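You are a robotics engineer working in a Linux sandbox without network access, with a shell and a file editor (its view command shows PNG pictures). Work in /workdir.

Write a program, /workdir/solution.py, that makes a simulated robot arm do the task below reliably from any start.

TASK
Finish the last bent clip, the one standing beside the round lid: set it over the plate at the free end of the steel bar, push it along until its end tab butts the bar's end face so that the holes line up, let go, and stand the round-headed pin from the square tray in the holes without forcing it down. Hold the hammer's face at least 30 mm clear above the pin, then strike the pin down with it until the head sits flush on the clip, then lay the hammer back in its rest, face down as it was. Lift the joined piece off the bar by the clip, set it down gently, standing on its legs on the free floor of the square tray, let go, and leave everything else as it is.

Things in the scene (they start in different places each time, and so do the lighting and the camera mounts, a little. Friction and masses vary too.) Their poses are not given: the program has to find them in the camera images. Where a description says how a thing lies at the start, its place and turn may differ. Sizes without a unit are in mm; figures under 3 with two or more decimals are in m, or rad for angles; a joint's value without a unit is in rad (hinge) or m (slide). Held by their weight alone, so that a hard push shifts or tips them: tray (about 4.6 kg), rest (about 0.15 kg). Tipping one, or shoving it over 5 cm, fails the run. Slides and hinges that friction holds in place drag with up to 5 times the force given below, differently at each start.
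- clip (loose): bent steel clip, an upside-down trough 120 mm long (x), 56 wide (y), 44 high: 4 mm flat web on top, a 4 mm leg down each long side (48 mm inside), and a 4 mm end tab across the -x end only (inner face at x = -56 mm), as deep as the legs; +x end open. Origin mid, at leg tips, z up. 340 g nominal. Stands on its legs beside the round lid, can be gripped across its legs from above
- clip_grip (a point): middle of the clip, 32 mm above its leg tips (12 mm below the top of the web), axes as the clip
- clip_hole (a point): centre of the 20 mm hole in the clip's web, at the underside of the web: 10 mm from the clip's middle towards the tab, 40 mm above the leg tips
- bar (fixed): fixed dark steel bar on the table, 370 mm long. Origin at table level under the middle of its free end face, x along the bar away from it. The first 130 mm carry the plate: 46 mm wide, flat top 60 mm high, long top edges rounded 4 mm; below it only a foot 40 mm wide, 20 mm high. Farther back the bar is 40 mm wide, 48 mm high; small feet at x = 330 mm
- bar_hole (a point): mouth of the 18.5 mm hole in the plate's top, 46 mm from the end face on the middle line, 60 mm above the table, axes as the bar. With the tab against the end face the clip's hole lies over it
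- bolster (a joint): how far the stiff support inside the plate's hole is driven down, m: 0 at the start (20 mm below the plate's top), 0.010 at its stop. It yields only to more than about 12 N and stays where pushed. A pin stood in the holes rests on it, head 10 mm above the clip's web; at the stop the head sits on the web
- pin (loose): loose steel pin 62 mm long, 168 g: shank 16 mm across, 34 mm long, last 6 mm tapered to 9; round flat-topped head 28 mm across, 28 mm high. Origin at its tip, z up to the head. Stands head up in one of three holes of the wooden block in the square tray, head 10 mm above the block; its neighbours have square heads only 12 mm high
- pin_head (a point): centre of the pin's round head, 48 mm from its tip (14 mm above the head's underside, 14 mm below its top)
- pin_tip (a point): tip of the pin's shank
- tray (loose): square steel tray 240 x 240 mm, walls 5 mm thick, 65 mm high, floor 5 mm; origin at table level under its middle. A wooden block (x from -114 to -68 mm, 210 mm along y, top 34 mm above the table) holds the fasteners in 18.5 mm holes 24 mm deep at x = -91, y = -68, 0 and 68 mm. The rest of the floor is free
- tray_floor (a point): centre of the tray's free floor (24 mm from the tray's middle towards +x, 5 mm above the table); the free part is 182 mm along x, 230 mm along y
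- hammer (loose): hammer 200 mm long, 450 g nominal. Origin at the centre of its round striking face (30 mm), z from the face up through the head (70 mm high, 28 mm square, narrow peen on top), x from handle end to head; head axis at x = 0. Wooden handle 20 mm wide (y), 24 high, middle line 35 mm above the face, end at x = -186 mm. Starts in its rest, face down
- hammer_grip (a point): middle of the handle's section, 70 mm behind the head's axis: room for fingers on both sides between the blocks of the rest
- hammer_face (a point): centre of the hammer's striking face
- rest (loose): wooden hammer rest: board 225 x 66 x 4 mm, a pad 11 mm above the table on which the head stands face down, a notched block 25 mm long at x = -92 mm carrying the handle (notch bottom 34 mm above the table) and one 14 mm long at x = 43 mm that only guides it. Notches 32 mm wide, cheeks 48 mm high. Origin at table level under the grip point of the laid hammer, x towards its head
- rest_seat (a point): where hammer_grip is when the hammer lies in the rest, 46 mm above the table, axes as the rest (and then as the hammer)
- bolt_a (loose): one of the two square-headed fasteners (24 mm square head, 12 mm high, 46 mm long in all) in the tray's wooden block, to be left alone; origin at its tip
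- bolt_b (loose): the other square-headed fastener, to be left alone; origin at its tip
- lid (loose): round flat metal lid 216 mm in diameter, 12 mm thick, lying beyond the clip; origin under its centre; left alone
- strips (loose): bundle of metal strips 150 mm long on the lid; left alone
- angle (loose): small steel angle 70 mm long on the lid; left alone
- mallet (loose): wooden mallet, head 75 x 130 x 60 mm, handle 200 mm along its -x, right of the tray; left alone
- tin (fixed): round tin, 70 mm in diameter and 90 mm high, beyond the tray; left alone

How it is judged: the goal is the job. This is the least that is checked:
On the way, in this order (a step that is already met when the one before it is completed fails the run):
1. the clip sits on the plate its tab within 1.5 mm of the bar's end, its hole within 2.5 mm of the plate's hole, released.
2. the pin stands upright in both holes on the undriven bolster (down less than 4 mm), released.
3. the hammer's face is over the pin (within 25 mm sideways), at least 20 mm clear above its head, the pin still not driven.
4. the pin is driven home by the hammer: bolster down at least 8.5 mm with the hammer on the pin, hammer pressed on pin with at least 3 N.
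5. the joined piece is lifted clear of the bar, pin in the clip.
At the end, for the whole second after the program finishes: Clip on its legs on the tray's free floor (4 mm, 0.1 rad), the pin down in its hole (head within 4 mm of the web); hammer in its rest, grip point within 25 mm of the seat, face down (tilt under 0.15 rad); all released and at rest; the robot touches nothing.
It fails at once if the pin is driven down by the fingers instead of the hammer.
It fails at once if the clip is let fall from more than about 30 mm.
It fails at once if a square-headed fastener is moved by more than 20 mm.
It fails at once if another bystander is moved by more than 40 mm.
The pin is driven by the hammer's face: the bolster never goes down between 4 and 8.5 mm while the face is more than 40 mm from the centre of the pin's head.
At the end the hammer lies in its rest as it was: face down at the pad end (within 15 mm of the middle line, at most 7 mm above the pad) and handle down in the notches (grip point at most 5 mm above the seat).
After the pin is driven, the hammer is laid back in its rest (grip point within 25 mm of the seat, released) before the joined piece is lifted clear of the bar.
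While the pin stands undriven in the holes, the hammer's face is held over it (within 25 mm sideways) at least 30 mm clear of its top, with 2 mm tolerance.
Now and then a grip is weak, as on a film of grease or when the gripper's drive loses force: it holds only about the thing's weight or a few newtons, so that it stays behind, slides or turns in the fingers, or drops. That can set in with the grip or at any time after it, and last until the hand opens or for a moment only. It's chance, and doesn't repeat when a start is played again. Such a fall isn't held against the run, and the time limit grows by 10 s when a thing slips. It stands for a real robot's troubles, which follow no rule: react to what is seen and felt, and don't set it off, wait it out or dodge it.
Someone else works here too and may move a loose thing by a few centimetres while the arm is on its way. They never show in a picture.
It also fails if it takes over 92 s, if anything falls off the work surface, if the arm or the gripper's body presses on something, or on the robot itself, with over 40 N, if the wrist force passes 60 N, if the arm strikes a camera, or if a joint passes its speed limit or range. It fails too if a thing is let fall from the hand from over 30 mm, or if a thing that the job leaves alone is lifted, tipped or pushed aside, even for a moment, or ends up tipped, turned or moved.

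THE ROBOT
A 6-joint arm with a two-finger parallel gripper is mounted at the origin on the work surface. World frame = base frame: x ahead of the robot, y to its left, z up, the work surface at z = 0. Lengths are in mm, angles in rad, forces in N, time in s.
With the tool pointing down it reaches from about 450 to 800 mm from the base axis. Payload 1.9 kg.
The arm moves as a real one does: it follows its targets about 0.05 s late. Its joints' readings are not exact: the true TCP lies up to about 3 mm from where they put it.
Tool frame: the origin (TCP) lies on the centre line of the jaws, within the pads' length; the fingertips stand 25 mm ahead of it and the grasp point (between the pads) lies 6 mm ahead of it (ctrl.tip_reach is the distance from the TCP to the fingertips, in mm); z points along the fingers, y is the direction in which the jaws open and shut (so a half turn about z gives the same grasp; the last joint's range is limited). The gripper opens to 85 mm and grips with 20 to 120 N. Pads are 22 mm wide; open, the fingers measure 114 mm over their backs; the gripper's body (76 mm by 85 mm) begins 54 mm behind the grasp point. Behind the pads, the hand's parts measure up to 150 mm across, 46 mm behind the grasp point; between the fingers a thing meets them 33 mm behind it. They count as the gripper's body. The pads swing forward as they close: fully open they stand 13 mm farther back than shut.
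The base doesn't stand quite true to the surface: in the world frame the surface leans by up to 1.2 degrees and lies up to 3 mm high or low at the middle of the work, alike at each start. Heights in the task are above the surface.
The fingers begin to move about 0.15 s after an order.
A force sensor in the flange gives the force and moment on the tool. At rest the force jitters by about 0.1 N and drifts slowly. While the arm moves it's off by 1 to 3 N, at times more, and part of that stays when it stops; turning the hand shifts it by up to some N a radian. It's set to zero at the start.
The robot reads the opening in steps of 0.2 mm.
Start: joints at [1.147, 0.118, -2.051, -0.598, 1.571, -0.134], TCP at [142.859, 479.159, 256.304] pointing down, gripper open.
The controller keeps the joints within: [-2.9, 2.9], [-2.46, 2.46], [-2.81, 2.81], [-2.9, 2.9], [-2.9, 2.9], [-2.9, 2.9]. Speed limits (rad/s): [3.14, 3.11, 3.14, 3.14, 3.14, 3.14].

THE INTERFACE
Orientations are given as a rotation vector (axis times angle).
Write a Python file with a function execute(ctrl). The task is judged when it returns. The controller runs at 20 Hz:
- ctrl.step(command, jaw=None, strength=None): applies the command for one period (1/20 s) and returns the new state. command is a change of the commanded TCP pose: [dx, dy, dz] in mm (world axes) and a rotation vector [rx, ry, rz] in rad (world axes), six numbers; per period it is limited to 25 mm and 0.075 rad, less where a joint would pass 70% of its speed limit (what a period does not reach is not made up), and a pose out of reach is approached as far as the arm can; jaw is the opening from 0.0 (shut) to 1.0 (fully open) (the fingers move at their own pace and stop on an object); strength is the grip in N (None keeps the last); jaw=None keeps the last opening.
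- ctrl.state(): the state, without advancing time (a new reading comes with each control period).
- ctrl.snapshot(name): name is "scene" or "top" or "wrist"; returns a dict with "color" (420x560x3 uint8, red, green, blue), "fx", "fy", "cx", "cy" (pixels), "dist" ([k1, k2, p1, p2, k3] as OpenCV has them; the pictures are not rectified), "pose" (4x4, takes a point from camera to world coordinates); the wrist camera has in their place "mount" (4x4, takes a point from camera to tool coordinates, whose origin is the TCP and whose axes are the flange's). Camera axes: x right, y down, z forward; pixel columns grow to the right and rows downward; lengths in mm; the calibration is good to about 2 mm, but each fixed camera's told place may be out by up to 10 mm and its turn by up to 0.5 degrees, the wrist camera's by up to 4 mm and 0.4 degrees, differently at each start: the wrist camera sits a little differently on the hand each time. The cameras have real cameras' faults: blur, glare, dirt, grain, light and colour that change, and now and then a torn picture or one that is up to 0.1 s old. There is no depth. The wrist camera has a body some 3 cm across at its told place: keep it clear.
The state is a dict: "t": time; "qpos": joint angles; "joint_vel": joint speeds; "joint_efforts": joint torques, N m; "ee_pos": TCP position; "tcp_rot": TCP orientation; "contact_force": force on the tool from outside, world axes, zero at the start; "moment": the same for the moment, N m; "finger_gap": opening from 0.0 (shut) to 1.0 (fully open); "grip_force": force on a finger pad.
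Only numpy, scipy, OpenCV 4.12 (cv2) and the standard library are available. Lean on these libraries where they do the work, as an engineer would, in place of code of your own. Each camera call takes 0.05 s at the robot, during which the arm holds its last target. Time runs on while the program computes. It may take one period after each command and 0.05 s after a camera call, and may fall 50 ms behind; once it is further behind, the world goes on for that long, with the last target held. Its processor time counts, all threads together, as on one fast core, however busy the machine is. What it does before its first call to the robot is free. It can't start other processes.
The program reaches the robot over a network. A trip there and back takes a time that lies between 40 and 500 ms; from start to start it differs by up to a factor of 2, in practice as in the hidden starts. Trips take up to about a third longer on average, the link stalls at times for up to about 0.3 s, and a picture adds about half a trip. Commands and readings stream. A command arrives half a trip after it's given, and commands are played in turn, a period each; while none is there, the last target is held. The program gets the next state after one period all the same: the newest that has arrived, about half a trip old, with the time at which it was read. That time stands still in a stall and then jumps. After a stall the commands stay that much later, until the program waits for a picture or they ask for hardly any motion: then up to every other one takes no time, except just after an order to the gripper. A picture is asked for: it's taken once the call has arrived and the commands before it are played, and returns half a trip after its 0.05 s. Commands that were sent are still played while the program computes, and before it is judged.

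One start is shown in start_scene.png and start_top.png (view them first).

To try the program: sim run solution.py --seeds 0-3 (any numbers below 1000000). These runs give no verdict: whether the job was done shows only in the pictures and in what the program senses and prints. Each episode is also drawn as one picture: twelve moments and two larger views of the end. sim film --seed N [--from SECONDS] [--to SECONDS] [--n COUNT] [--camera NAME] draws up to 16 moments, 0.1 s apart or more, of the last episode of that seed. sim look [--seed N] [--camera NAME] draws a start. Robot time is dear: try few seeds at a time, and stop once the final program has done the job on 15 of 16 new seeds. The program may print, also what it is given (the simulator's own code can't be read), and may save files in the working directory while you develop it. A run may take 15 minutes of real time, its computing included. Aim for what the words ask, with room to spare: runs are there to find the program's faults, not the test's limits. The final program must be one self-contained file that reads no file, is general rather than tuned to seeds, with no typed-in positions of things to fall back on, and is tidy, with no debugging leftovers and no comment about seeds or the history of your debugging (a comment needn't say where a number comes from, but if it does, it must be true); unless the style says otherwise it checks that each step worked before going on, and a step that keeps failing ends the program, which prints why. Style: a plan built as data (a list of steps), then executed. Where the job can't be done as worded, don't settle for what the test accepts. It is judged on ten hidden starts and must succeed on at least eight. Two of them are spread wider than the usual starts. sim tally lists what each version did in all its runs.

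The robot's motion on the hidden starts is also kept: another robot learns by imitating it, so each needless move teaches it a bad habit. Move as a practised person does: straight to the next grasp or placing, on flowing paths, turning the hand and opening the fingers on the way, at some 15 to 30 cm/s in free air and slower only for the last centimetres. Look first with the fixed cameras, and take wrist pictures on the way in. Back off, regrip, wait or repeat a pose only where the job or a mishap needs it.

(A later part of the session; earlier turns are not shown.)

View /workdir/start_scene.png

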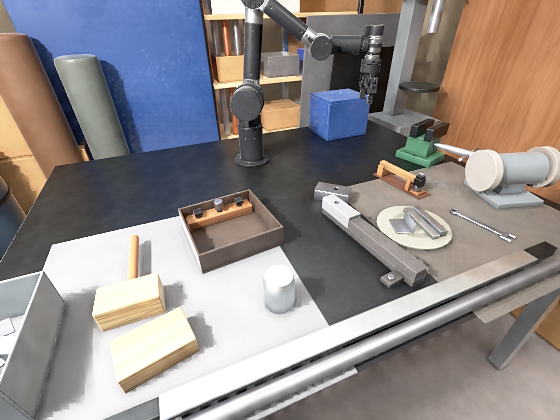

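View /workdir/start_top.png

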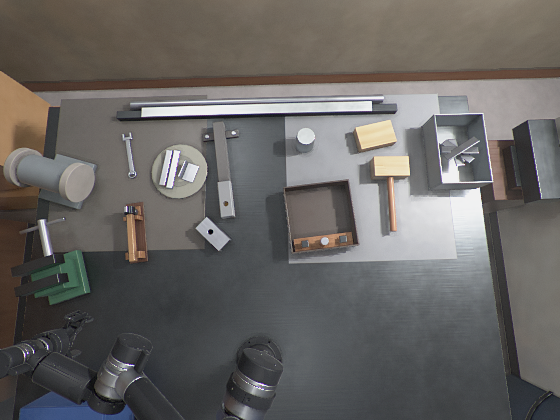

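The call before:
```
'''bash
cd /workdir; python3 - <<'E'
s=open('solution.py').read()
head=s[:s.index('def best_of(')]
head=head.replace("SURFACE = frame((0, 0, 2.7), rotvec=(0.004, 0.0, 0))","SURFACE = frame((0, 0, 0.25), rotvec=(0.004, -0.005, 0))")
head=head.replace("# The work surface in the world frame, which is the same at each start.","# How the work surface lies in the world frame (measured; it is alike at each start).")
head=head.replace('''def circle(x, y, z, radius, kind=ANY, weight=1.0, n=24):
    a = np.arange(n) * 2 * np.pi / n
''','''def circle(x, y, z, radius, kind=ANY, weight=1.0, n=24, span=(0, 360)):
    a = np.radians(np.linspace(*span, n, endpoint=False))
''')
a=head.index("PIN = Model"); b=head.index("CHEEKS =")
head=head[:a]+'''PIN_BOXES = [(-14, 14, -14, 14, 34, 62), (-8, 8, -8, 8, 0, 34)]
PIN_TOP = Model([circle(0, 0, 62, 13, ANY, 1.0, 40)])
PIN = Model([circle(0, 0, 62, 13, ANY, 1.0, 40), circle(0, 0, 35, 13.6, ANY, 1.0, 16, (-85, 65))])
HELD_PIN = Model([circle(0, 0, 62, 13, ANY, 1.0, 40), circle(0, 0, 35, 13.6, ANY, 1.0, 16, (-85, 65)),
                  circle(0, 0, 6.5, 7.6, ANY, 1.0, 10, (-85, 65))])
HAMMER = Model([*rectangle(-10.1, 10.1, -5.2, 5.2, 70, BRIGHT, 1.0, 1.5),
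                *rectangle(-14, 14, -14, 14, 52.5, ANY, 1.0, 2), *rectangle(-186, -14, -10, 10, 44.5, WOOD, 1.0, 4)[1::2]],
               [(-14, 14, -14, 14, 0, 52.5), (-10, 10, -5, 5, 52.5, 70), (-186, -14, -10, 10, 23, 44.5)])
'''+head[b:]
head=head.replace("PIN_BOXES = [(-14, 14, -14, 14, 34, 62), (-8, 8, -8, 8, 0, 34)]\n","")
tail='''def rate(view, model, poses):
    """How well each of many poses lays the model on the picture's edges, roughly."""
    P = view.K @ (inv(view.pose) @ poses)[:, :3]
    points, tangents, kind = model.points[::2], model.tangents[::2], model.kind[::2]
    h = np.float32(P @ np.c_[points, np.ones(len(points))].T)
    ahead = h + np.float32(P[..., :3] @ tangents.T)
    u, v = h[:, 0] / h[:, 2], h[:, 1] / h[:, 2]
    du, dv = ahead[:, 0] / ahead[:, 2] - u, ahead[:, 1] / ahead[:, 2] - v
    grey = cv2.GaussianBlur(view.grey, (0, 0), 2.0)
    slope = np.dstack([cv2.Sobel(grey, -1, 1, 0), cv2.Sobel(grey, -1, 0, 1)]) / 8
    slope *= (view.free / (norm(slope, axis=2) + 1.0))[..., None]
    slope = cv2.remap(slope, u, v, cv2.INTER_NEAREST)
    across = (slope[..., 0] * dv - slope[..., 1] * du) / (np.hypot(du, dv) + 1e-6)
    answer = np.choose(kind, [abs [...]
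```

```text
seed 4: ran (14.48 s, 1.27 s of it while the program computed)
  peaks (forces smoothed over 0.04 s; joint_speed as a share of its limit): {'wrist_N': 8.58, 'joint_speed': 0.68}
    9.1 s, fit the clip on the bar: the held clip or the plate does not show
    10.4 s, fit the clip on the bar: the held clip or the plate does not show
    11.7 s, fit the clip on the bar: the held clip or the plate does not show
    13.1 s, fit the clip on the bar: the held clip or the plate does not show
    Giving up: could not fit the clip on the bar in 4 tries.
seed 5: ran (45.82 s, 0.33 s of it while the program computed)
  peaks (forces smoothed over 0.04 s; joint_speed as a share of its limit): {'wrist_N': 31.52, 'joint_speed': 0.36}
    blow 37.4 -3.91 0.022
    Done after 44.5 s.
seed 6: ran (56.4 s, 0.63 s of it while the program computed)
  peaks (forces smoothed over 0.04 s; joint_speed as a share of its limit): {'wrist_N': 42.82, 'joint_speed': 0.46}
    blow 50.4 -2.29 0.007
    Done after 55.1 s.
3 run

SEED 4
  2.8 #2 pick_clip/find_clip/see      CLIP      q0.92 [478.02 297.13   0.25] yaw -162.55 tilt [0.03 0.03]  d[-0.47  0.66  0.25]  inhand 
  4.0   touch False pick_clip/take [482.16 298.03  30.44] [481.85 298.35  30.25]
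  8.5 #3 fit_clip/see_held_and/see    CLIP      q0.31 [512.17 175.48  78.5 ] yaw -7.63 tilt [-0.68  0.06]  d[ 0.63 -0.12 -2.47]  inhand [  5.46  -0.12 -33.27] yaw 0.02 tilt [-0.61 -0.01]
  8.5 #3 fit_clip/see_held_and/see    CLIP      q0.33 [532.43 172.91  68.2 ] yaw -7.66 tilt [-48.19   6.46]  d[0.44 0.02 2.75]  inhand [ 25.86   0.02 -43.59] yaw 0.00 tilt [-48.58  -0.01]
  8.5 #3 fit_clip/see_held_and/see    CLIP      q0.31 [533.64 172.74  70.46] yaw -7.65 tilt [-48.23   6.46]  d[0.48 0.02 1.32]  inhand [ 27.09   0.02 -41.33] yaw 0.01 tilt [-48.63  -0.01]
  8.5 #3 fit_clip/see_held_and/see    CLIP      q0.31 [531.89 172.98  67.17] yaw -7.66 tilt [-48.18   6.46]  d[0.5  0.03 0.76]  inhand [ 25.32   0.03 -44.62] yaw -0.00 tilt [-48.57  -0.  ]
  8.5 #3 fit_clip/see_held_and/see    CLIP      q0.33 [535.48 172.48  73.66] yaw -7.65 tilt [-48.18   6.44]  d[0.43 0.02 1.75]  inhand [ 28.95   0.02 -38.14] yaw 0.01 tilt [-48.57  -0.02]
  8.5 #3 fit_clip/see_held_and/see    CLIP      q0.26 [533.88 172.58  69.47] yaw -7.61 tilt [-50.27   6.71]  d[ 1.11 -0.11  1.85]  inhand [ 27.35  -0.11 -42.33] yaw 0.06 tilt [-50.68  -0.03]
  8.5 #3 fit_clip/see_held_and/see    CLIP      q0.34 [537.36 172.22  76.93] yaw -7.64 tilt [-48.21   6.43]  d[0.47 0.   2.19]  inhand [ 30.86   0.   -34.87] yaw 0.02 tilt [-48.6   -0.03]
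  8.5 #3 fit_clip/see_held_and/see    CLIP      q0.29 [533.94 172.69  72.24] yaw -7.65 tilt [-48.79   6.53]  d[0.92 0.01 3.92]  inhand [ 27.39   0.01 -39.56] yaw 0.01 tilt [-49.19  -0.01]
  8.5 #3 fit_clip/see_held_and/see    CLIP      q0.24 [535.75 172.32  72.57] yaw -7.60 tilt [-50.21   6.7 ]  d[ 1.02 -0.11  2.22]  inhand [ 29.24  -0.11 -39.23] yaw 0.06 tilt [-50.62  -0.04]
  8.5 #3 fit_clip/see_held_and/see    PLATE     q0.88 [461.48 120.52  -0.43] yaw -6.69 tilt [ 0.02 -0.01]  d[-0.85 -1.36 -0.43]  inhand 
  8.8 #4 fit_clip/see_held_and/see    CLIP      q0.31 [512.46 174.77  78.61] yaw -7.75 tilt [-0.75  0.06]  d[ 0.59 -0.14 -2.48]  inhand [  5.42  -0.14 -33.29] yaw 0.02 tilt [-0.64 -0.01]
  8.8 #4 fit_clip/see_held_and/see    CLIP      q0.35 [533.81 172.    70.79] yaw -7.77 tilt [-48.34   6.55]  d[0.55 0.   1.55]  inhand [ 26.93   0.   -41.16] yaw 0.01 tilt [-48.72  -0.02]
  8.8 #4 fit_clip/see_held_and/see    CLIP      q0.34 [532.12 172.28  67.54] yaw -7.77 tilt [-48.23   6.54]  d[0.63 0.06 0.97]  inhand [ 25.21   0.06 -44.4 ] yaw 0.01 tilt [-48.61  -0.02]
  8.8 #4 fit_clip/see_held_and/see    CLIP      q0.33 [532.54 172.19  68.7 ] yaw -7.77 tilt [-48.36   6.56]  d[0.62 0.02 3.13]  inhand [ 25.64   0.02 -43.24] yaw 0.01 tilt [-48.75  -0.02]
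  8.8 #4 fit_clip/see_held_and/see    CLIP      q0.37 [535.63 171.74  74.22] yaw -7.77 tilt [-48.53   6.58]  d[ 0.68 -0.    2.12]  inhand [ 28.78  -0.   -37.73] yaw 0.01 tilt [-48.92  -0.02]
  8.8 #4 fit_clip/see_held_and/see    CLIP      q0.34 [537.69 171.47  77.13] yaw -7.77 tilt [-48.3    6.56]  d[0.52 0.   2.21]  inhand [ 30.86   0.   -34.82] yaw 0.00 tilt [-48.69  -0.01]
  8.8 #4 fit_clip/see_held_and/see    CLIP      q0.35 [537.02 171.55  76.2 ] yaw -7.77 tilt [-48.39   6.56]  d[ 0.6  -0.01  0.39]  inhand [ 30.18  -0.01 -35.75] yaw 0.01 tilt [-48.78  -0.02]
  8.8 #4 fit_clip/see_held_and/see    CLIP      q0.23 [534.07 171.86  69.75] yaw -7.72 tilt [-50.34   6.82]  d[ 1.16 -0.1   2.04]  inhand [ 27.21  -0.1  -42.19] yaw 0.06 tilt [-50.75  -0.03]
  8.8 #4 fit_clip/see_held_and/see    CLIP      q0.35 [534.48 171.91  71.8 ] yaw -7.76 tilt [-48.33   6.55]  d[0.54 0.01 3.42]  inhand [ 27.61   0.01 -40.15] yaw 0.01 tilt [-48.71  -0.02]
  8.8 #4 fit_clip/see_held_and/see    PLATE     q0.85 [461.4  120.88  -0.38] yaw -6.64 tilt [ 0.02 -0.01]  d[-0.98 -1.02 -0.38]  inhand 
  9.1 #5 fit_clip/see_held_and/see    CLIP      q0.29 [512.53 174.67  78.69] yaw -7.76 tilt [-0.81  0.06]  d[ 0.63 -0.15 -2.43]  inhand [  5.46  -0.15 -33.23] yaw 0.02 tilt [-0.69 -0.02]
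  9.1 #5 fit_clip/see_held_and/see    CLIP      q0.38 [532.16 172.21  67.39] yaw -7.80 tilt [-48.06   6.54]  d[0.49 0.05 0.88]  inhand [ 25.21   0.05 -44.57] yaw 0.00 tilt [-48.43  -0.01]
  9.1 #5 fit_clip/see_held_and/see    CLIP      q0.35 [533.96 171.94  70.62] yaw -7.79 tilt [-48.13   6.55]  d[0.45 0.04 1.35]  inhand [ 27.05   0.04 -41.34] yaw 0.01 tilt [-48.51  -0.01]
  9.1 #5 fit_clip/see_held_and/see    CLIP      q0.36 [532.69 172.12  68.43] yaw -7.79 tilt [-48.11   6.54]  d[0.43 0.04 2.88]  inhand [ 25.75   0.04 -43.53] yaw 0.01 tilt [-48.49  -0.02]
  9.1 #5 fit_clip/see_held_and/see    CLIP      q0.33 [535.87 171.67  73.87] yaw -7.80 tilt [-48.18   6.56]  d[0.48 0.03 1.75]  inhand [ 28.98   0.03 -38.1 ] yaw 0.00 tilt [-48.57  -0.01]
  9.1 #5 fit_clip/see_held_and/see    CLIP      q0.33 [537.75 171.39  77.12] yaw -7.79 tilt [-48.25   6.56]  d[0.51 0.01 2.17]  inhand [ 30.89   0.01 -34.85] yaw 0.01 tilt [-48.63  -0.02]
  9.1 #5 fit_clip/see_held_and/see    CLIP      q0.36 [537.1  171.47  76.08] yaw -7.79 tilt [-48.25   6.56]  d[0.49 0.   0.27]  inhand [ 30.23   0.   -35.9 ] yaw 0.01 tilt [-48.63  -0.01]
  9.1 #5 fit_clip/see_held_and/see    CLIP      q0.35 [534.57 171.86  71.76] yaw -7.79 tilt [-48.2    6.55]  d[0.51 0.04 3.34]  inhand [ 27.66   0.04 -40.21] yaw 0.01 tilt [-48.58  -0.02]
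  9.1 #5 fit_clip/see_held_and/see    CLIP      q0.32 [533.61 171.84  70.23] yaw -7.76 tilt [-50.61   6.87]  d[ 1.3  -0.11  2.71]  inhand [ 26.7   -0.11 -41.74] yaw 0.04 tilt [-51.02  -0.03]
  9.1 #5 fit_clip/see_held_and/see    PLATE     q0.85 [461.34 120.93  -0.44] yaw -6.60 tilt [ 0.02 -0.01]  d[-1.04 -0.98 -0.44]  inhand 
  9.8 #6 fit_clip/see_held_and/see    CLIP      q0.32 [512.34 174.68  78.1 ] yaw -7.77 tilt [-0.75  0.07]  d[ 0.6  -0.13 -2.5 ]  inhand [  5.43  -0.13 -33.3 ] yaw 0.01 tilt [-0.68 -0.01]
  9.8 #6 fit_clip/see_held_and/see    CLIP      q0.32 [531.9  172.19  66.96] yaw -7.78 tilt [-48.11   6.55]  d[0.53 0.05 1.  ]  inhand [ 25.13   0.05 -44.47] yaw 0.01 tilt [-48.52  -0.02]
  9.8 #6 fit_clip/see_held_and/see    CLIP      q0.33 [533.82 171.92  70.13] yaw -7.79 tilt [-48.12   6.55]  d[0.51 0.04 1.34]  inhand [ 27.08   0.04 -41.3 ] yaw 0.01 tilt [-48.53  -0.02]
  9.8 #6 fit_clip/see_held_and/see    CLIP      q0.34 [532.42 172.1   68.1 ] yaw -7.78 tilt [-48.22   6.56]  d[0.55 0.04 3.07]  inhand [ 25.66   0.04 -43.33] yaw 0.01 tilt [-48.62  -0.02]
  9.8 #6 fit_clip/see_held_and/see    CLIP      q0.33 [535.69 171.65  73.36] yaw -7.79 tilt [-48.17   6.57]  d[0.51 0.03 1.77]  inhand [ 28.97   0.03 -38.07] yaw 0.00 tilt [-48.58  -0.01]
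  9.8 #6 fit_clip/see_held_and/see    CLIP      q0.34 [537.59 171.38  76.62] yaw -7.78 tilt [-48.23   6.57]  d[0.54 0.02 2.19]  inhand [ 30.89   0.02 -34.81] yaw 0.01 tilt [-48.64  -0.02]
  9.8 #6 fit_clip/see_held_and/see    CLIP      q0.34 [536.98 171.46  75.52] yaw -7.79 tilt [-48.18   6.57]  d[0.51 0.02 0.22]  inhand [ 30.27   0.02 -35.91] yaw 0.00 tilt [-48.59  -0.01]
  9.8 #6 fit_clip/see_held_and/see    CLIP      q0.34 [534.38 171.83  71.19] yaw -7.79 tilt [-48.16   6.56]  d[0.48 0.04 3.34]  inhand [ 27.65   0.04 -40.24] yaw 0.01 tilt [-48.57  -0.02]
  9.8 #6 fit_clip/see_held_and/see    CLIP      q0.26 [533.59 171.78  69.46] yaw -7.76 tilt [-50.49   6.88]  d[ 1.19 -0.13  2.44]  inhand [ 26.87  -0.13 -41.97] yaw 0.03 tilt [-50.93  -0.02]
  9.8 #6 fit_clip/see_held_and/see    PLATE     q0.85 [461.28 121.02  -0.46] yaw -6.63 tilt [ 0.02 -0.01]  d[-1.12 -0.9  -0.46]  inhand 
 10.1 #7 fit_clip/see_held_and/see    CLIP      q0.29 [512.38 174.64  78.14] yaw -7.77 tilt [-0.77  0.08]  d[ 0.64 -0.15 -2.42]  inhand [  5.47  -0.15 -33.23] yaw 0.02 tilt [-0.71 -0.02]
 10.1 #7 fit_clip/see_held_and/see    CLIP      q0.38 [531.93 172.18  66.9 ] yaw -7.78 tilt [-48.02   6.53]  d[0.53 0.06 0.96]  inhand [ 25.16   0.06 -44.49] yaw 0.01 tilt [-48.43  -0.03]
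 10.1 #7 fit_clip/see_held_and/see    CLIP      q0.38 [533.82 171.9   70.06] yaw -7.79 tilt [-48.05   6.54]  d[0.48 0.05 1.33]  inhand [ 27.08   0.05 -41.33] yaw 0.01 tilt [-48.46  -0.02]
 10.1 #7 fit_clip/see_held_and/see    CLIP      q0.38 [532.48 172.08  67.9 ] yaw -7.78 tilt [-48.06   6.53]  d[0.45 0.05 2.93]  inhand [ 25.72   0.05 -43.49] yaw 0.01 tilt [-48.47  -0.03]
 10.1 #7 fit_clip/see_held_and/see    CLIP      q0.34 [535.67 171.64  73.29] yaw -7.79 tilt [-48.11   6.56]  d[0.46 0.04 1.77]  inhand [ 28.95   0.04 -38.11] yaw 0.00 tilt [-48.52  -0.01]
 10.1 #7 fit_clip/see_held_and/see    CLIP      q0.34 [537.57 171.35  76.54] yaw -7.78 tilt [-48.19   6.56]  d[0.49 0.01 2.18]  inhand [ 30.87   0.01 -34.86] yaw 0.01 tilt [-48.6   -0.02]
 10.1 #7 fit_clip/see_held_and/see    CLIP      q0.34 [536.94 171.44  75.46] yaw -7.79 tilt [-48.15   6.57]  d[0.46 0.01 0.24]  inhand [ 30.24   0.01 -35.94] yaw 0.00 tilt [-48.56  -0.01]
 10.1 #7 fit_clip/see_held_and/see    CLIP      q0.35 [534.4  171.82  71.18] yaw -7.78 tilt [-48.13   6.55]  d[0.52 0.05 3.33]  inhand [ 27.67   0.05 -40.21] yaw 0.01 tilt [-48.53  -0.03]
 10.1 #7 fit_clip/see_held_and/see    CLIP      q0.31 [533.57 171.8   69.69] yaw -7.75 tilt [-50.6    6.89]  d[ 1.4  -0.09  2.61]  inhand [ 26.84  -0.09 -41.7 ] yaw 0.04 tilt [-51.03  -0.03]
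 10.1 #7 fit_clip/see_held_and/see    PLATE     q0.85 [461.33 120.99  -0.43] yaw -6.64 tilt [ 0.02 -0.01]  d[-1.06 -0.93 -0.43]  inhand 
 10.4 #8 fit_clip/see_held_and/see    CLIP      q0.35 [512.93 174.52  79.01] yaw -7.75 tilt [-0.71  0.07]  d[ 1.23 -0.2  -1.56]  inhand [  6.06  -0.2  -32.36] yaw 0.03 tilt [-0.65 -0.02]
 10.4 #8 fit_clip/see_held_and/see    CLIP      q0.39 [533.8  171.92  70.06] yaw -7.79 tilt [-48.09   6.55]  d[0.48 0.04 1.33]  inhand [ 27.08   0.04 -41.33] yaw 0.00 tilt [-48.5   -0.01]
 10.4 #8 fit_clip/see_held_and/see    CLIP      q0.38 [531.89 172.18  66.82] yaw -7.78 tilt [-48.06   6.54]  d[0.46 0.04 0.93]  inhand [ 25.15   0.04 -44.57] yaw 0.01 tilt [-48.46  -0.02]
 10.4 #8 fit_clip/see_held_and/see    CLIP      q0.36 [532.52 172.09  67.85] yaw -7.78 tilt [-48.07   6.54]  d[0.44 0.04 2.85]  inhand [ 25.78   0.04 -43.54] yaw 0.01 tilt [-48.48  -0.02]
 10.4 #8 fit_clip/see_held_and/see    CLIP      q0.36 [535.68 171.64  73.3 ] yaw -7.79 tilt [-48.16   6.56]  d[0.48 0.03 1.75]  inhand [ 28.98   0.03 -38.1 ] yaw 0.01 tilt [-48.57  -0.01]
 10.4 #8 fit_clip/see_held_and/see    CLIP      q0.34 [537.55 171.37  76.57] yaw -7.78 tilt [-48.24   6.57]  d[0.52 0.01 2.19]  inhand [ 30.88   0.01 -34.83] yaw 0.01 tilt [-48.65  -0.02]
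 10.4 #8 fit_clip/see_held_and/see    CLIP      q0.36 [536.94 171.46  75.49] yaw -7.79 tilt [-48.2    6.57]  d[0.5  0.02 0.24]  inhand [ 30.26   0.02 -35.91] yaw 0.00 tilt [-48.61  -0.01]
 10.4 #8 fit_clip/see_held_and/see    CLIP      q0.37 [534.42 171.84  71.21] yaw -7.78 tilt [-48.17   6.55]  d[0.56 0.05 3.32]  inhand [ 27.7    0.05 -40.18] yaw 0.01 tilt [-48.58  -0.03]
 10.4 #8 fit_clip/see_held_and/see    CLIP      q0.33 [533.71 171.78  69.47] yaw -7.76 tilt [-50.5    6.88]  d[ 1.3  -0.1   2.35]  inhand [ 27.01  -0.1  -41.92] yaw 0.03 tilt [-50.94  -0.01]
 10.4 #8 fit_clip/see_held_and/see    PLATE     q0.85 [461.31 121.    -0.44] yaw -6.63 tilt [ 0.02 -0.01]  d[-1.08 -0.92 -0.44]  inhand 
 11.2 #9 fit_clip/see_held_and/see    CLIP      q0.30 [512.33 174.65  78.12] yaw -7.77 tilt [-0.73  0.07]  d[ 0.6  -0.15 -2.45]  inhand [  5.43  -0.15 -33.26] yaw 0.02 tilt [-0.67 -0.02]
 11.2 #9 fit_clip/see_held_and/see    CLIP      q0.36 [533.81 171.92  70.16] yaw -7.79 tilt [-48.19   6.56]  d[0.55 0.04 1.39]  inhand [ 27.07   0.04 -41.24] yaw 0.01 tilt [-48.6   -0.02]
 11.2 #9 fit_clip/see_held_and/see    CLIP      q0.36 [531.83 172.18  67.02] yaw -7.78 tilt [-48.24   6.57]  d[0.57 0.04 1.1 ]  inhand [ 25.07   0.04 -44.38] yaw 0.01 tilt [-48.65  -0.02]
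 11.2 #9 fit_clip/see_held_and/see    CLIP      q0.36 [532.51 172.1   68.02] yaw -7.78 tilt [-48.21   6.56]  d[0.55 0.04 2.96]  inhand [ 25.75   0.04 -43.38] yaw 0.01 tilt [-48.62  -0.02]
 11.2 #9 fit_clip/see_held_and/see    CLIP      q0.31 [535.61 171.63  73.38] yaw -7.78 tilt [-48.27   6.58]  d[0.51 0.   1.86]  inhand [ 28.9    0.   -38.02] yaw 0.01 tilt [-48.68  -0.01]
 11.2 #9 fit_clip/see_held_and/see    CLIP      q0.33 [537.56 171.37  76.58] yaw -7.79 tilt [-48.28   6.59]  d[0.52 0.01 2.21]  inhand [ 30.86   0.01 -34.82] yaw 0.00 tilt [-48.69  -0.  ]
 11.2 #9 fit_clip/see_held_and/see    CLIP      q0.33 [536.94 171.46  75.57] yaw -7.79 tilt [-48.28   6.58]  d[0.56 0.01 0.29]  inhand [ 30.24   0.01 -35.83] yaw 0.01 tilt [-48.69  -0.01]
 11.2 #9 fit_clip/see_held_and/see    CLIP      q0.33 [534.4  171.83  71.23] yaw -7.78 tilt [-48.23   6.57]  d[0.54 0.04 3.36]  inhand [ 27.66   0.04 -40.17] yaw 0.01 tilt [-48.64  -0.02]
 11.2 #9 fit_clip/see_held_and/see    CLIP      q0.28 [533.56 171.78  69.65] yaw -7.75 tilt [-50.59   6.89]  d[ 1.36 -0.13  2.58]  inhand [ 26.84  -0.13 -41.75] yaw 0.04 tilt [-51.03  -0.02]
 11.2 #9 fit_clip/see_held_and/see    PLATE     q0.85 [461.33 121.    -0.43] yaw -6.64 tilt [ 0.02 -0.01]  d[-1.07 -0.91 -0.43]  inhand 
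 11.4 #10 fit_clip/see_held_and/see    CLIP      q0.29 [512.37 174.65  78.14] yaw -7.76 tilt [-0.78  0.08]  d[ 0.65 -0.15 -2.43]  inhand [  5.48  -0.15 -33.24] yaw 0.02 tilt [-0.71 -0.02]
 11.4 #10 fit_clip/see_held_and/see    CLIP      q0.35 [533.8  171.92  70.08] yaw -7.79 tilt [-48.1    6.55]  d[0.49 0.04 1.34]  inhand [ 27.07   0.04 -41.32] yaw 0.01 tilt [-48.5   -0.02]
 11.4 #10 fit_clip/see_held_and/see    CLIP      q0.34 [531.86 172.18  66.94] yaw -7.78 tilt [-48.14   6.55]  d[0.53 0.04 1.03]  inhand [ 25.11   0.04 -44.46] yaw 0.01 tilt [-48.54  -0.02]
 11.4 #10 fit_clip/see_held_and/see    CLIP      q0.33 [532.44 172.1   67.99] yaw -7.79 tilt [-48.15   6.56]  d[0.5  0.04 2.99]  inhand [ 25.7    0.04 -43.41] yaw 0.01 tilt [-48.56  -0.02]
 11.4 #10 fit_clip/see_held_and/see    CLIP      q0.33 [535.67 171.65  73.3 ] yaw -7.79 tilt [-48.16   6.57]  d[0.47 0.03 1.76]  inhand [ 28.96   0.03 -38.1 ] yaw 0.00 tilt [-48.57  -0.01]
< truncated lines 96-173 >
...  0.39 -0.31]  inhand 
 36.8 #13 pick_piece/find_clip/see     PIECE     q1.00 [545.43  86.39  20.66] yaw -3.50 tilt [-0.24 -0.11]  d[2.14 0.04 0.02]  inhand 
 38.0   touch False pick_piece/take [539.72  86.59  67.14] [539.27  86.67  62.63]
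 41.3 #14 _down_piece/see_held_and/see PIECE     q0.80 [ 567.8  -228.34   88.75] yaw -2.80 tilt [0.21 0.1 ]  d[ 0.04 -0.08 -0.65]  inhand [  5.53  -0.08 -43.72] yaw -0.04 tilt [ 0.28 -0.  ]
 41.3 #14 _down_piece/see_held_and/see TRAY_NEAR q0.94 [ 543.79 -227.47   -1.33] yaw -2.86 tilt [0.03 0.03]  d[-0.05 -0.03 -0.72]  inhand 
 43.2   touch True set_down_piece/lower [ 562.5  -228.36   48.08] [ 562.05 -228.28   48.  ]
 44.5 #15 set_down_piece/see           PIECE     q1.00 [ 568.3  -229.09    5.27] yaw -2.79 tilt [ 0.03 -0.05]  d[ 0.57 -0.4   1.61]  inhand 
 44.5 #15 set_down_piece/see           PIN       q0.78 [ 559.35 -229.49   13.79] yaw -2.79 tilt [ 0.03 -0.05]  d[ 1.07 -0.82 -1.48]  inhand 
  DIP t=15.8 stand_pin/move/advance/tick 40/26.6 32/26.8 7/27.7 6/27.7 5/27.7 5/27.7 5/27.7 38/26.6 42/26.4 42/26.4 42/26.4 42/26.4
  dF pick_clip:4 fit_clip:34 pick_pin:3 stand_pin:7 pick_hammer:16 strike:39 lay_hammer:7 pick_piece:20 set_down_piece:24
SEED 6
  4.4 #2 pick_clip/find_clip/see      CLIP      q0.96 [520.35 153.06   0.87] yaw -161.50 tilt [0.01 0.01]  d[ 1.53 -0.21  0.87]  inhand 
  5.5   touch False pick_clip/take [524.34 153.95  31.08] [524.15 154.33  30.87]
  9.0 #3 fit_clip/see_held_and/see    CLIP      q0.37 [542.78  43.95  80.43] yaw -1.85 tilt [-0.17  0.06]  d[ 0.18  0.25 -0.28]  inhand [  4.81   0.25 -31.01] yaw -0.01 tilt [-0.08  0.04]
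  9.0 #3 fit_clip/see_held_and/see    CLIP      q0.43 [524.3   44.38  81.38] yaw -1.94 tilt [22.13 -0.68]  d[-2.49  0.1  -0.18]  inhand [-13.67   0.1  -30.02] yaw -0.10 tilt [22.23  0.02]
  9.0 #3 fit_clip/see_held_and/see    CLIP      q0.35 [527.17  44.28  80.8 ] yaw -1.84 tilt [23.32 -0.73]  d[-0.37  0.08 -0.32]  inhand [-10.79   0.08 -30.61] yaw 0.00 tilt [23.42  0.01]
  9.0 #3 fit_clip/see_held_and/see    CLIP      q0.23 [529.38  44.13  75.37] yaw -1.94 tilt [14.94 -0.46]  d[-1.44  0.01  0.82]  inhand [ -8.6    0.01 -36.05] yaw -0.09 tilt [15.04  0.01]
  9.0 #3 fit_clip/see_held_and/see    CLIP      q0.34 [527.31  44.31  78.67] yaw -1.93 tilt [20.57 -0.63]  d[-1.02  0.13  0.94]  inhand [-10.66   0.13 -32.74] yaw -0.09 tilt [20.67  0.01]
  9.0 #3 fit_clip/see_held_and/see    CLIP      q0.36 [527.95  44.15  79.02] yaw -1.96 tilt [20.47 -0.64]  d[-2.66 -0.02  0.78]  inhand [-10.02  -0.02 -32.39] yaw -0.11 tilt [20.57  0.  ]
  9.0 #3 fit_clip/see_held_and/see    CLIP      q0.27 [528.83  44.07  77.1 ] yaw -1.95 tilt [17.58 -0.55]  d[-2.56 -0.07 -0.93]  inhand [ -9.14  -0.07 -34.32] yaw -0.11 tilt [17.68  0.  ]
  9.0 #3 fit_clip/see_held_and/see    CLIP      q0.44 [523.74  44.35  82.84] yaw -1.88 tilt [23.61 -0.73]  d[-1.06  0.05 -1.67]  inhand [-14.23   0.05 -28.56] yaw -0.04 tilt [23.71  0.01]
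  9.0 #3 fit_clip/see_held_and/see    CLIP      q0.37 [527.54  44.31  80.08] yaw -1.91 tilt [22.58 -0.7 ]  d[-2.17  0.13  1.76]  inhand [-10.43   0.13 -31.33] yaw -0.07 tilt [22.68  0.01]
  9.0 #3 fit_clip/see_held_and/see    PLATE     q0.91 [495.27 -16.67  -0.26] yaw -1.77 tilt [ 0.01 -0.  ]  d[-1.33 -0.68 -0.26]  inhand 
  9.3 #4 fit_clip/see_held_and/see    CLIP      q0.44 [543.08  42.19  80.02] yaw -1.98 tilt [-0.76  0.08]  d[ 0.41  0.31 -0.63]  inhand [  5.04   0.31 -31.35] yaw -0.03 tilt [-0.68  0.04]
  9.3 #4 fit_clip/see_held_and/see    CLIP      q0.39 [527.32  42.5   80.58] yaw -1.94 tilt [23.15 -0.77]  d[-0.24  0.09 -0.43]  inhand [-10.72   0.09 -30.77] yaw 0.01 tilt [23.24  0.01]
  9.3 #4 fit_clip/see_held_and/see    CLIP      q0.42 [524.47  42.58  81.19] yaw -2.04 tilt [21.91 -0.72]  d[-2.34  0.07 -0.27]  inhand [-13.57   0.07 -30.16] yaw -0.09 tilt [22.    0.02]
  9.3 #4 fit_clip/see_held_and/see    CLIP      q0.35 [528.26  42.4   78.45] yaw -2.05 tilt [20.1  -0.67]  d[-2.27  0.02  0.37]  inhand [ -9.78   0.02 -32.9 ] yaw -0.10 tilt [20.19  0.01]
  9.3 #4 fit_clip/see_held_and/see    CLIP      q0.24 [529.58  42.33  74.7 ] yaw -2.03 tilt [14.38 -0.47]  d[-1.19 -0.    0.25]  inhand [ -8.47  -0.   -36.66] yaw -0.07 tilt [14.47  0.01]
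  9.3 #4 fit_clip/see_held_and/see    CLIP      q0.38 [527.49  42.61  78.29] yaw -2.02 tilt [20.57 -0.67]  d[-0.82  0.2   0.67]  inhand [-10.56   0.2  -33.06] yaw -0.06 tilt [20.66  0.02]
  9.3 #4 fit_clip/see_held_and/see    CLIP      q0.31 [529.06  42.3   76.99] yaw -2.06 tilt [17.67 -0.58]  d[-2.4  -0.05 -0.93]  inhand [ -8.98  -0.05 -34.36] yaw -0.10 tilt [17.75  0.  ]
  9.3 #4 fit_clip/see_held_and/see    CLIP      q0.46 [523.9   42.57  82.9 ] yaw -1.99 tilt [23.64 -0.78]  d[-1.03  0.04 -1.52]  inhand [-14.14   0.04 -28.44] yaw -0.04 tilt [23.73  0.01]
  9.3 #4 fit_clip/see_held_and/see    CLIP      q0.40 [527.67  42.5   79.9 ] yaw -2.02 tilt [22.25 -0.74]  d[-2.07  0.1   1.66]  inhand [-10.37   0.1  -31.45] yaw -0.07 tilt [22.33  0.01]
  9.3 #4 fit_clip/see_held_and/see    PLATE     q0.92 [495.31 -16.4   -0.26] yaw -1.78 tilt [0.01 0.  ]  d[-1.3  -0.41 -0.26]  inhand 
  9.6 #5 fit_clip/see_held_and/see    CLIP      q0.45 [543.27  42.01  80.01] yaw -1.98 tilt [-1.    0.06]  d[ 0.59  0.31 -0.61]  inhand [  5.22   0.31 -31.34] yaw -0.02 tilt [-0.93  0.04]
  9.6 #5 fit_clip/see_held_and/see    CLIP      q0.28 [529.31  42.23  75.26] yaw -2.07 tilt [15.5  -0.53]  d[-1.58  0.05  0.76]  inhand [ -8.75   0.05 -36.08] yaw -0.10 tilt [15.58  0.01]
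  9.6 #5 fit_clip/see_held_and/see    CLIP      q0.37 [527.87  42.35  78.02] yaw -2.02 tilt [19.96 -0.69]  d[-0.39  0.12  0.54]  inhand [-10.19   0.12 -33.31] yaw -0.06 tilt [20.04  0.01]
  9.6 #5 fit_clip/see_held_and/see    CLIP      q0.39 [527.78  42.16  80.73] yaw -1.96 tilt [22.78 -0.8 ]  d[ 0.1  -0.07 -0.09]  inhand [-10.27  -0.07 -30.6 ] yaw 0.00 tilt [22.86 -0.  ]
  9.6 #5 fit_clip/see_held_and/see    CLIP      q0.40 [528.34  42.19  78.76] yaw -2.07 tilt [20.34 -0.71]  d[-2.31 -0.02  0.69]  inhand [ -9.71  -0.02 -32.58] yaw -0.10 tilt [20.43  0.  ]
  9.6 #5 fit_clip/see_held_and/see    CLIP      q0.44 [524.47  42.44  81.17] yaw -2.05 tilt [21.97 -0.75]  d[-2.36  0.1  -0.28]  inhand [-13.59   0.1  -30.16] yaw -0.09 tilt [22.06  0.02]
  9.6 #5 fit_clip/see_held_and/see    CLIP      q0.34 [529.11  42.1   77.  ] yaw -2.06 tilt [17.68 -0.62]  d[-2.37 -0.09 -0.89]  inhand [ -8.95  -0.09 -34.33] yaw -0.10 tilt [17.76  0.  ]
  9.6 #5 fit_clip/see_held_and/see    CLIP      q0.38 [527.93  42.18  79.72] yaw -2.00 tilt [21.65 -0.76]  d[-0.7  -0.05 -1.2 ]  inhand [-10.12  -0.05 -31.62] yaw -0.04 tilt [21.73 -0.  ]
  9.6 #5 fit_clip/see_held_and/see    CLIP      q0.36 [525.66  42.53  78.35] yaw -2.14 tilt [18.83 -0.62]  d[-3.89  0.22  0.1 ]  inhand [-12.4    0.22 -32.98] yaw -0.17 tilt [18.91  0.04]
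  9.6 #5 fit_clip/see_held_and/see    PLATE     q0.92 [495.3  -16.07  -0.31] yaw -1.79 tilt [ 0.01 -0.  ]  d[-1.33 -0.07 -0.31]  inhand 
 10.9   touch True fit_clip/lower [544.4  -19.16  89.69] [539.56 -17.79  90.71]
 18.7   touch False fit_clip/lower [540.38 -17.53  50.25] [539.56 -17.79  48.11]
 20.0   touch True fit_clip [547.72 -18.1   50.13] [547.8  -18.04  48.6 ]
 21.6 #6 fit_clip/see                 CLIP      q0.98 [551.59 -18.41  20.96] yaw -2.10 tilt [-0.6  -0.14]  d[ 0.33 -0.58  1.28]  inhand 
 23.3 #7 pick_pin/see                 TRAY_NEAR q0.75 [ 560.97 -273.66   -0.9 ] yaw 4.44 tilt [-0.03  0.  ]  d[ 2.2   0.72 -0.9 ]  inhand 
 23.3 #7 pick_pin/see                 PIN_TOP   q0.70 [ 465.96 -281.26    9.1 ] yaw 4.44 tilt [-0.03  0.  ]  d[-4.31 -0.22  0.04]  inhand 
 24.4   touch False pick_pin/take [ 465.62 -282.13   64.39] [ 465.93 -281.26   64.1 ]
 27.4 #8 stand_pin/see                HELD_PIN  q0.61 [541.19 -16.9   89.65] yaw -1.71 tilt [-0.13 -0.03]  d[-0.04 -0.18  1.11]  inhand [ -0.25  -0.18 -54.17] yaw 0.00 tilt [-0.05  0.02]
 27.4 #8 stand_pin/see                HELD_PIN  q0.61 [541.19 -16.91  89.61] yaw -1.71 tilt [-0.17 -0.03]  d[-0.03 -0.18  1.06]  inhand [ -0.24  -0.18 -54.21] yaw 0.00 tilt [-0.09  0.02]
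 27.4 #8 stand_pin/see                HELD_PIN  q0.63 [541.27 -16.91  91.11] yaw -1.71 tilt [ 0.84 -0.07]  d[ 1.6  -0.18 -0.43]  inhand [ -0.16  -0.18 -52.71] yaw 0.00 tilt [0.92 0.01]
 27.4 #8 stand_pin/see                HELD_PIN  q0.51 [550.2  -16.94  74.56] yaw -1.72 tilt [-14.05   0.36]  d[-0.8   0.04 -0.44]  inhand 
 27.4 #8 stand_pin/see                HELD_PIN  q0.48 [548.61 -16.88  72.66] yaw -1.72 tilt [-13.57   0.35]  d[-1.04  0.05  0.77]  inhand 
 27.4 #8 stand_pin/see                HELD_PIN  q0.48 [540.34 -16.63  86.52] yaw -1.71 tilt [-1.05 -0.02]  d[1.2  0.07 0.97]  inhand [ -1.1    0.07 -57.3 ] yaw -0.00 tilt [-0.97  0.  ]
 27.4 #8 stand_pin/see                HELD_PIN  q0.58 [541.75 -16.92  91.03] yaw -1.71 tilt [ 0.25 -0.05]  d[-0.53 -0.17 -0.52]  inhand [  0.32  -0.17 -52.79] yaw 0.00 tilt [0.34 0.02]
 27.4 #8 stand_pin/see                HELD_PIN  q0.52 [551.5  -17.01  75.71] yaw -1.72 tilt [-14.66   0.38]  d[-0.26  0.01  0.61]  inhand 
 27.4 #8 stand_pin/see                HELD_PIN  q0.53 [542.76 -16.94  94.03] yaw -1.71 tilt [ 1.67 -0.1 ]  d[ 1.   -0.16 -0.55]  inhand [  1.34  -0.16 -49.79] yaw 0.00 tilt [1.75 0.01]
 29.7   touch True stand_pin/lower [542.35 -17.4   94.66] [541.69 -17.64  94.6 ]
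 31.0 #9 stand_pin/see                PIN       q0.83 [542.18 -17.46  39.16] yaw -1.79 tilt [ 0.01 -0.  ]  d[ 0.78  0.35 -0.52]  inhand 
 33.0 #10 ammer/see_hammer_in_rest/see HAMMER    q0.85 [448.4  295.82  11.08] yaw -3.97 tilt [ 0.01 -0.  ]  d[ 1.46 -2.15  0.08]  inhand 
 33.0 #10 ammer/see_hammer_in_rest/see REST      q0.90 [378.98 300.96   0.12] yaw -4.00 tilt [ 0.   -0.03]  d[-0.65 -1.6   0.12]  inhand 
 34.3   touch False pick_hammer/take [396.06 300.13  49.2 ] [396.53 299.42  49.08]
 37.5 #11 strike/see                   HAMMER    q0.74 [540.91 -17.46 146.29] yaw -52.01 tilt [ 0.1  -0.14]  d[ 0.35 -0.44  0.04]  inhand [ 52.03  -0.44 -38.47] yaw -0.15 tilt [ 0.25 -0.04]
 37.5 #11 strike/see                   HAMMER    q0.60 [536.71 -11.34 144.45] yaw -51.86 tilt [ 3.65 -4.56]  d[0.76 0.03 3.54]  inhand [ 44.63   0.03 -40.3 ] yaw 0.00 tilt [5.92 0.02]
 37.5 #11 strike/see                   HAMMER    q0.60 [537.71 -12.26 143.26] yaw -51.79 tilt [ 2.76 -3.4 ]  d[-1.68  0.25 -0.41]  inhand [ 45.96   0.25 -41.5 ] yaw 0.07 tilt [4.45 0.04]
 37.5 #11 strike/see                   HAMMER    q0.62 [536.18 -10.88 145.29] yaw -51.91 tilt [ 4.15 -5.22]  d[ 2.33 -0.1   1.11]  inhand [ 43.94  -0.1  -39.46] yaw -0.05 tilt [6.74 0.01]
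 37.5 #11 strike/see                   HAMMER    q0.53 [532.36  -5.58 144.79] yaw -51.79 tilt [ 7.28 -9.12]  d[-0.18  0.17  2.61]  inhand [ 37.41   0.17 -39.95] yaw 0.08 tilt [11.75  0.06]
 37.5 #11 strike/see                   HAMMER    q0.61 [536.38 -11.03 144.91] yaw -51.87 tilt [ 3.98 -4.99]  d[ 2.15 -0.03  3.74]  inhand [ 44.17  -0.03 -39.84] yaw -0.01 tilt [6.46 0.01]
 37.5 #11 strike/see                   HAMMER    q0.60 [536.86 -11.44 144.18] yaw -51.84 tilt [ 3.51 -4.39]  d[0.65 0.09 6.26]  inhand [ 44.8    0.09 -40.58] yaw 0.02 tilt [5.7  0.02]
 37.5 #11 strike/see                   HAMMER    q0.67 [538.25 -12.65 142.44] yaw -51.68 tilt [ 2.3  -2.76]  d[-1.15  0.44  1.8 ]  inhand [ 46.61   0.44 -42.31] yaw 0.18 tilt [3.66 0.07]
 37.5 #11 strike/see                   HAMMER    q0.60 [536.55 -11.22 144.76] yaw -51.87 tilt [ 3.8  -4.76]  d[ 0.85 -0.01  0.84]  inhand [ 44.43  -0.01 -39.99] yaw -0.01 tilt [6.17 0.01]
 39.0 #12 strike/see                   HAMMER    q0.69 [541.35 -17.95 114.47] yaw -52.11 tilt [-0.41  0.48]  d[-0.14  0.06  0.36]  inhand [ 51.9   -0.38 -38.11] yaw -0.18 tilt [-0.38 -0.02]
 39.0 #12 strike/see                   HAMMER    q0.70 [536.73 -12.02 114.66] yaw -52.05 tilt [ 3.44 -4.46]  d[ 0.54  0.09 -0.09]  inhand [ 44.38  -0.36 -37.88] yaw -0.12 tilt [ 5.88 -0.04]
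 39.0 #12 strike/see                   HAMMER    q0.70 [536.88 -12.17 114.61] yaw -52.05 tilt [ 3.28 -4.24]  d[0.43 0.11 2.87]  inhand [ 44.59  -0.34 -37.93] yaw -0.12 tilt [ 5.61 -0.03]
 39.0 #12 strike/see                   HAMMER    q0.70 [541.26 -17.88 114.57] yaw -52.11 tilt [-0.34  0.38]  d[-0.23  0.04 -2.53]  inhand [ 51.79  -0.4  -38.01] yaw -0.18 tilt [-0.26 -0.03]
 39.0 #12 strike/see                   HAMMER    q0.66 [537.38 -12.72 114.18] yaw -52.03 tilt [ 2.88 -3.73]  d[-2.5   0.16 -3.36]  inhand [ 45.33  -0.28 -38.37] yaw -0.10 tilt [ 4.96 -0.02]
 39.0 #12 strike/see                   HAMMER    q0.70 [538.11 -13.41 113.24] yaw -51.95 tilt [ 2.26 -2.89]  d[-3.46  0.3  -0.85]  inhand [ 46.32  -0.13 -39.3 ] yaw -0.02 tilt [3.92 0.  ]
 39.0 #12 strike/see                   HAMMER    q0.63 [534.8   -9.24 113.87] yaw -51.96 tilt [ 5.06 -6.46]  d[1.17 0.28 1.77]  inhand [ 41.    -0.16 -38.65] yaw -0.03 tilt [8.45 0.01]
 39.0 #12 strike/see                   HAMMER    q0.68 [540.8  -17.26 114.41] yaw -52.08 tilt [ 0.07 -0.13]  d[2.99 0.07 0.17]  inhand [ 51.01  -0.39 -38.16] yaw -0.15 tilt [ 0.4  -0.02]
 39.0 #12 strike/see                   HAMMER    q0.69 [541.33 -17.95 114.46] yaw -52.11 tilt [-0.41  0.47]  d[-0.15  0.05  0.36]  inhand [ 51.88  -0.39 -38.11] yaw -0.18 tilt [-0.37 -0.02]
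 40.8 #13 lay_hammer/see_held_and/see  HAMMER    q0.84 [446.7  251.61  81.41] yaw -3.87 tilt [-1.85  0.25]  d[ 1.77  0.14 -0.45]  inhand [ 53.67  -0.25 -38.55] yaw -0.14 tilt [-2.18  0.05]
 40.8 #13 lay_hammer/see_held_and/see  REST      q0.81 [378.53 301.07   0.22] yaw -4.08 tilt [-0.01 -0.05]  d[-0.46  0.07  0.1 ]  inhand 
 43.3   touch True lay_hammer/lower [396.48 300.51  50.25] [396.33 299.85  50.26]
 45.1 #14 ammer/see_hammer_in_rest/see HAMMER    q0.87 [448.18 296.91  11.22] yaw -3.77 tilt [-0.01 -0.06]  d[-0.23 -1.67 -0.01]  inhand 
 45.1 #14 ammer/see_hammer_in_rest/see REST      q0.86 [379.02 301.03   0.31] yaw -4.12 tilt [-0.01 -0.07]  d[ 0.49 -0.    0.09]  inhand 
 47.1 #15 pick_piece/find_clip/see     PIECE     q1.00 [551.62 -18.52  21.33] yaw -2.04 tilt [-0.6  -0.14]  d[ 0.04 -0.11  0.37]  inhand 
 48.4   touch False pick_piece/take [546.09 -18.5   66.01] [545.18 -18.41  63.27]
 51.4 #16 _down_piece/see_held_and/see PIECE     q0.96 [ 584.84 -270.5    88.13] yaw 4.47 tilt [0.26 0.02]  d[-0.36 -0.11 -0.85]  inhand [  5.28  -0.11 -43.86] yaw -0.05 tilt [ 0.36 -0.  ]
 51.4 #16 _down_piece/see_held_and/see TRAY_NEAR q0.99 [ 555.6  -274.19   -1.41] yaw 4.37 tilt [0.   0.01]  d[ 2.1  -2.61 -0.51]  inhand 
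 53.4   touch True set_down_piece/lower [ 574.25 -272.87   48.86] [ 573.98 -272.67   48.76]
 55.1 #17 set_down_piece/see           PIECE     q1.00 [ 580.25 -272.69    5.3 ] yaw 4.33 tilt [-0.24 -0.14]  d[ 0.7  -0.39  1.71]  inhand 
 55.1 #17 set_down_piece/see           PIN       q0.82 [ 571.73 -273.04   14.31] yaw 4.33 tilt [-0.24 -0.14]  d[ 1.51  0.31 -0.95]  inhand 
  DIP t=44.0 lay_hammer/let_go/move/advance/tick 0/46.0 0/46.0 0/46.0 0/46.0 0/46.0 0/46.0 0/46.0 0/46.0 0/46.0 0/46.0 0/46.0 0/46.0
  dF pick_clip:24 fit_clip:44 pick_pin:3 stand_pin:11 pick_hammer:17 strike:52 lay_hammer:11 pick_piece:17 set_down_piece:24
```

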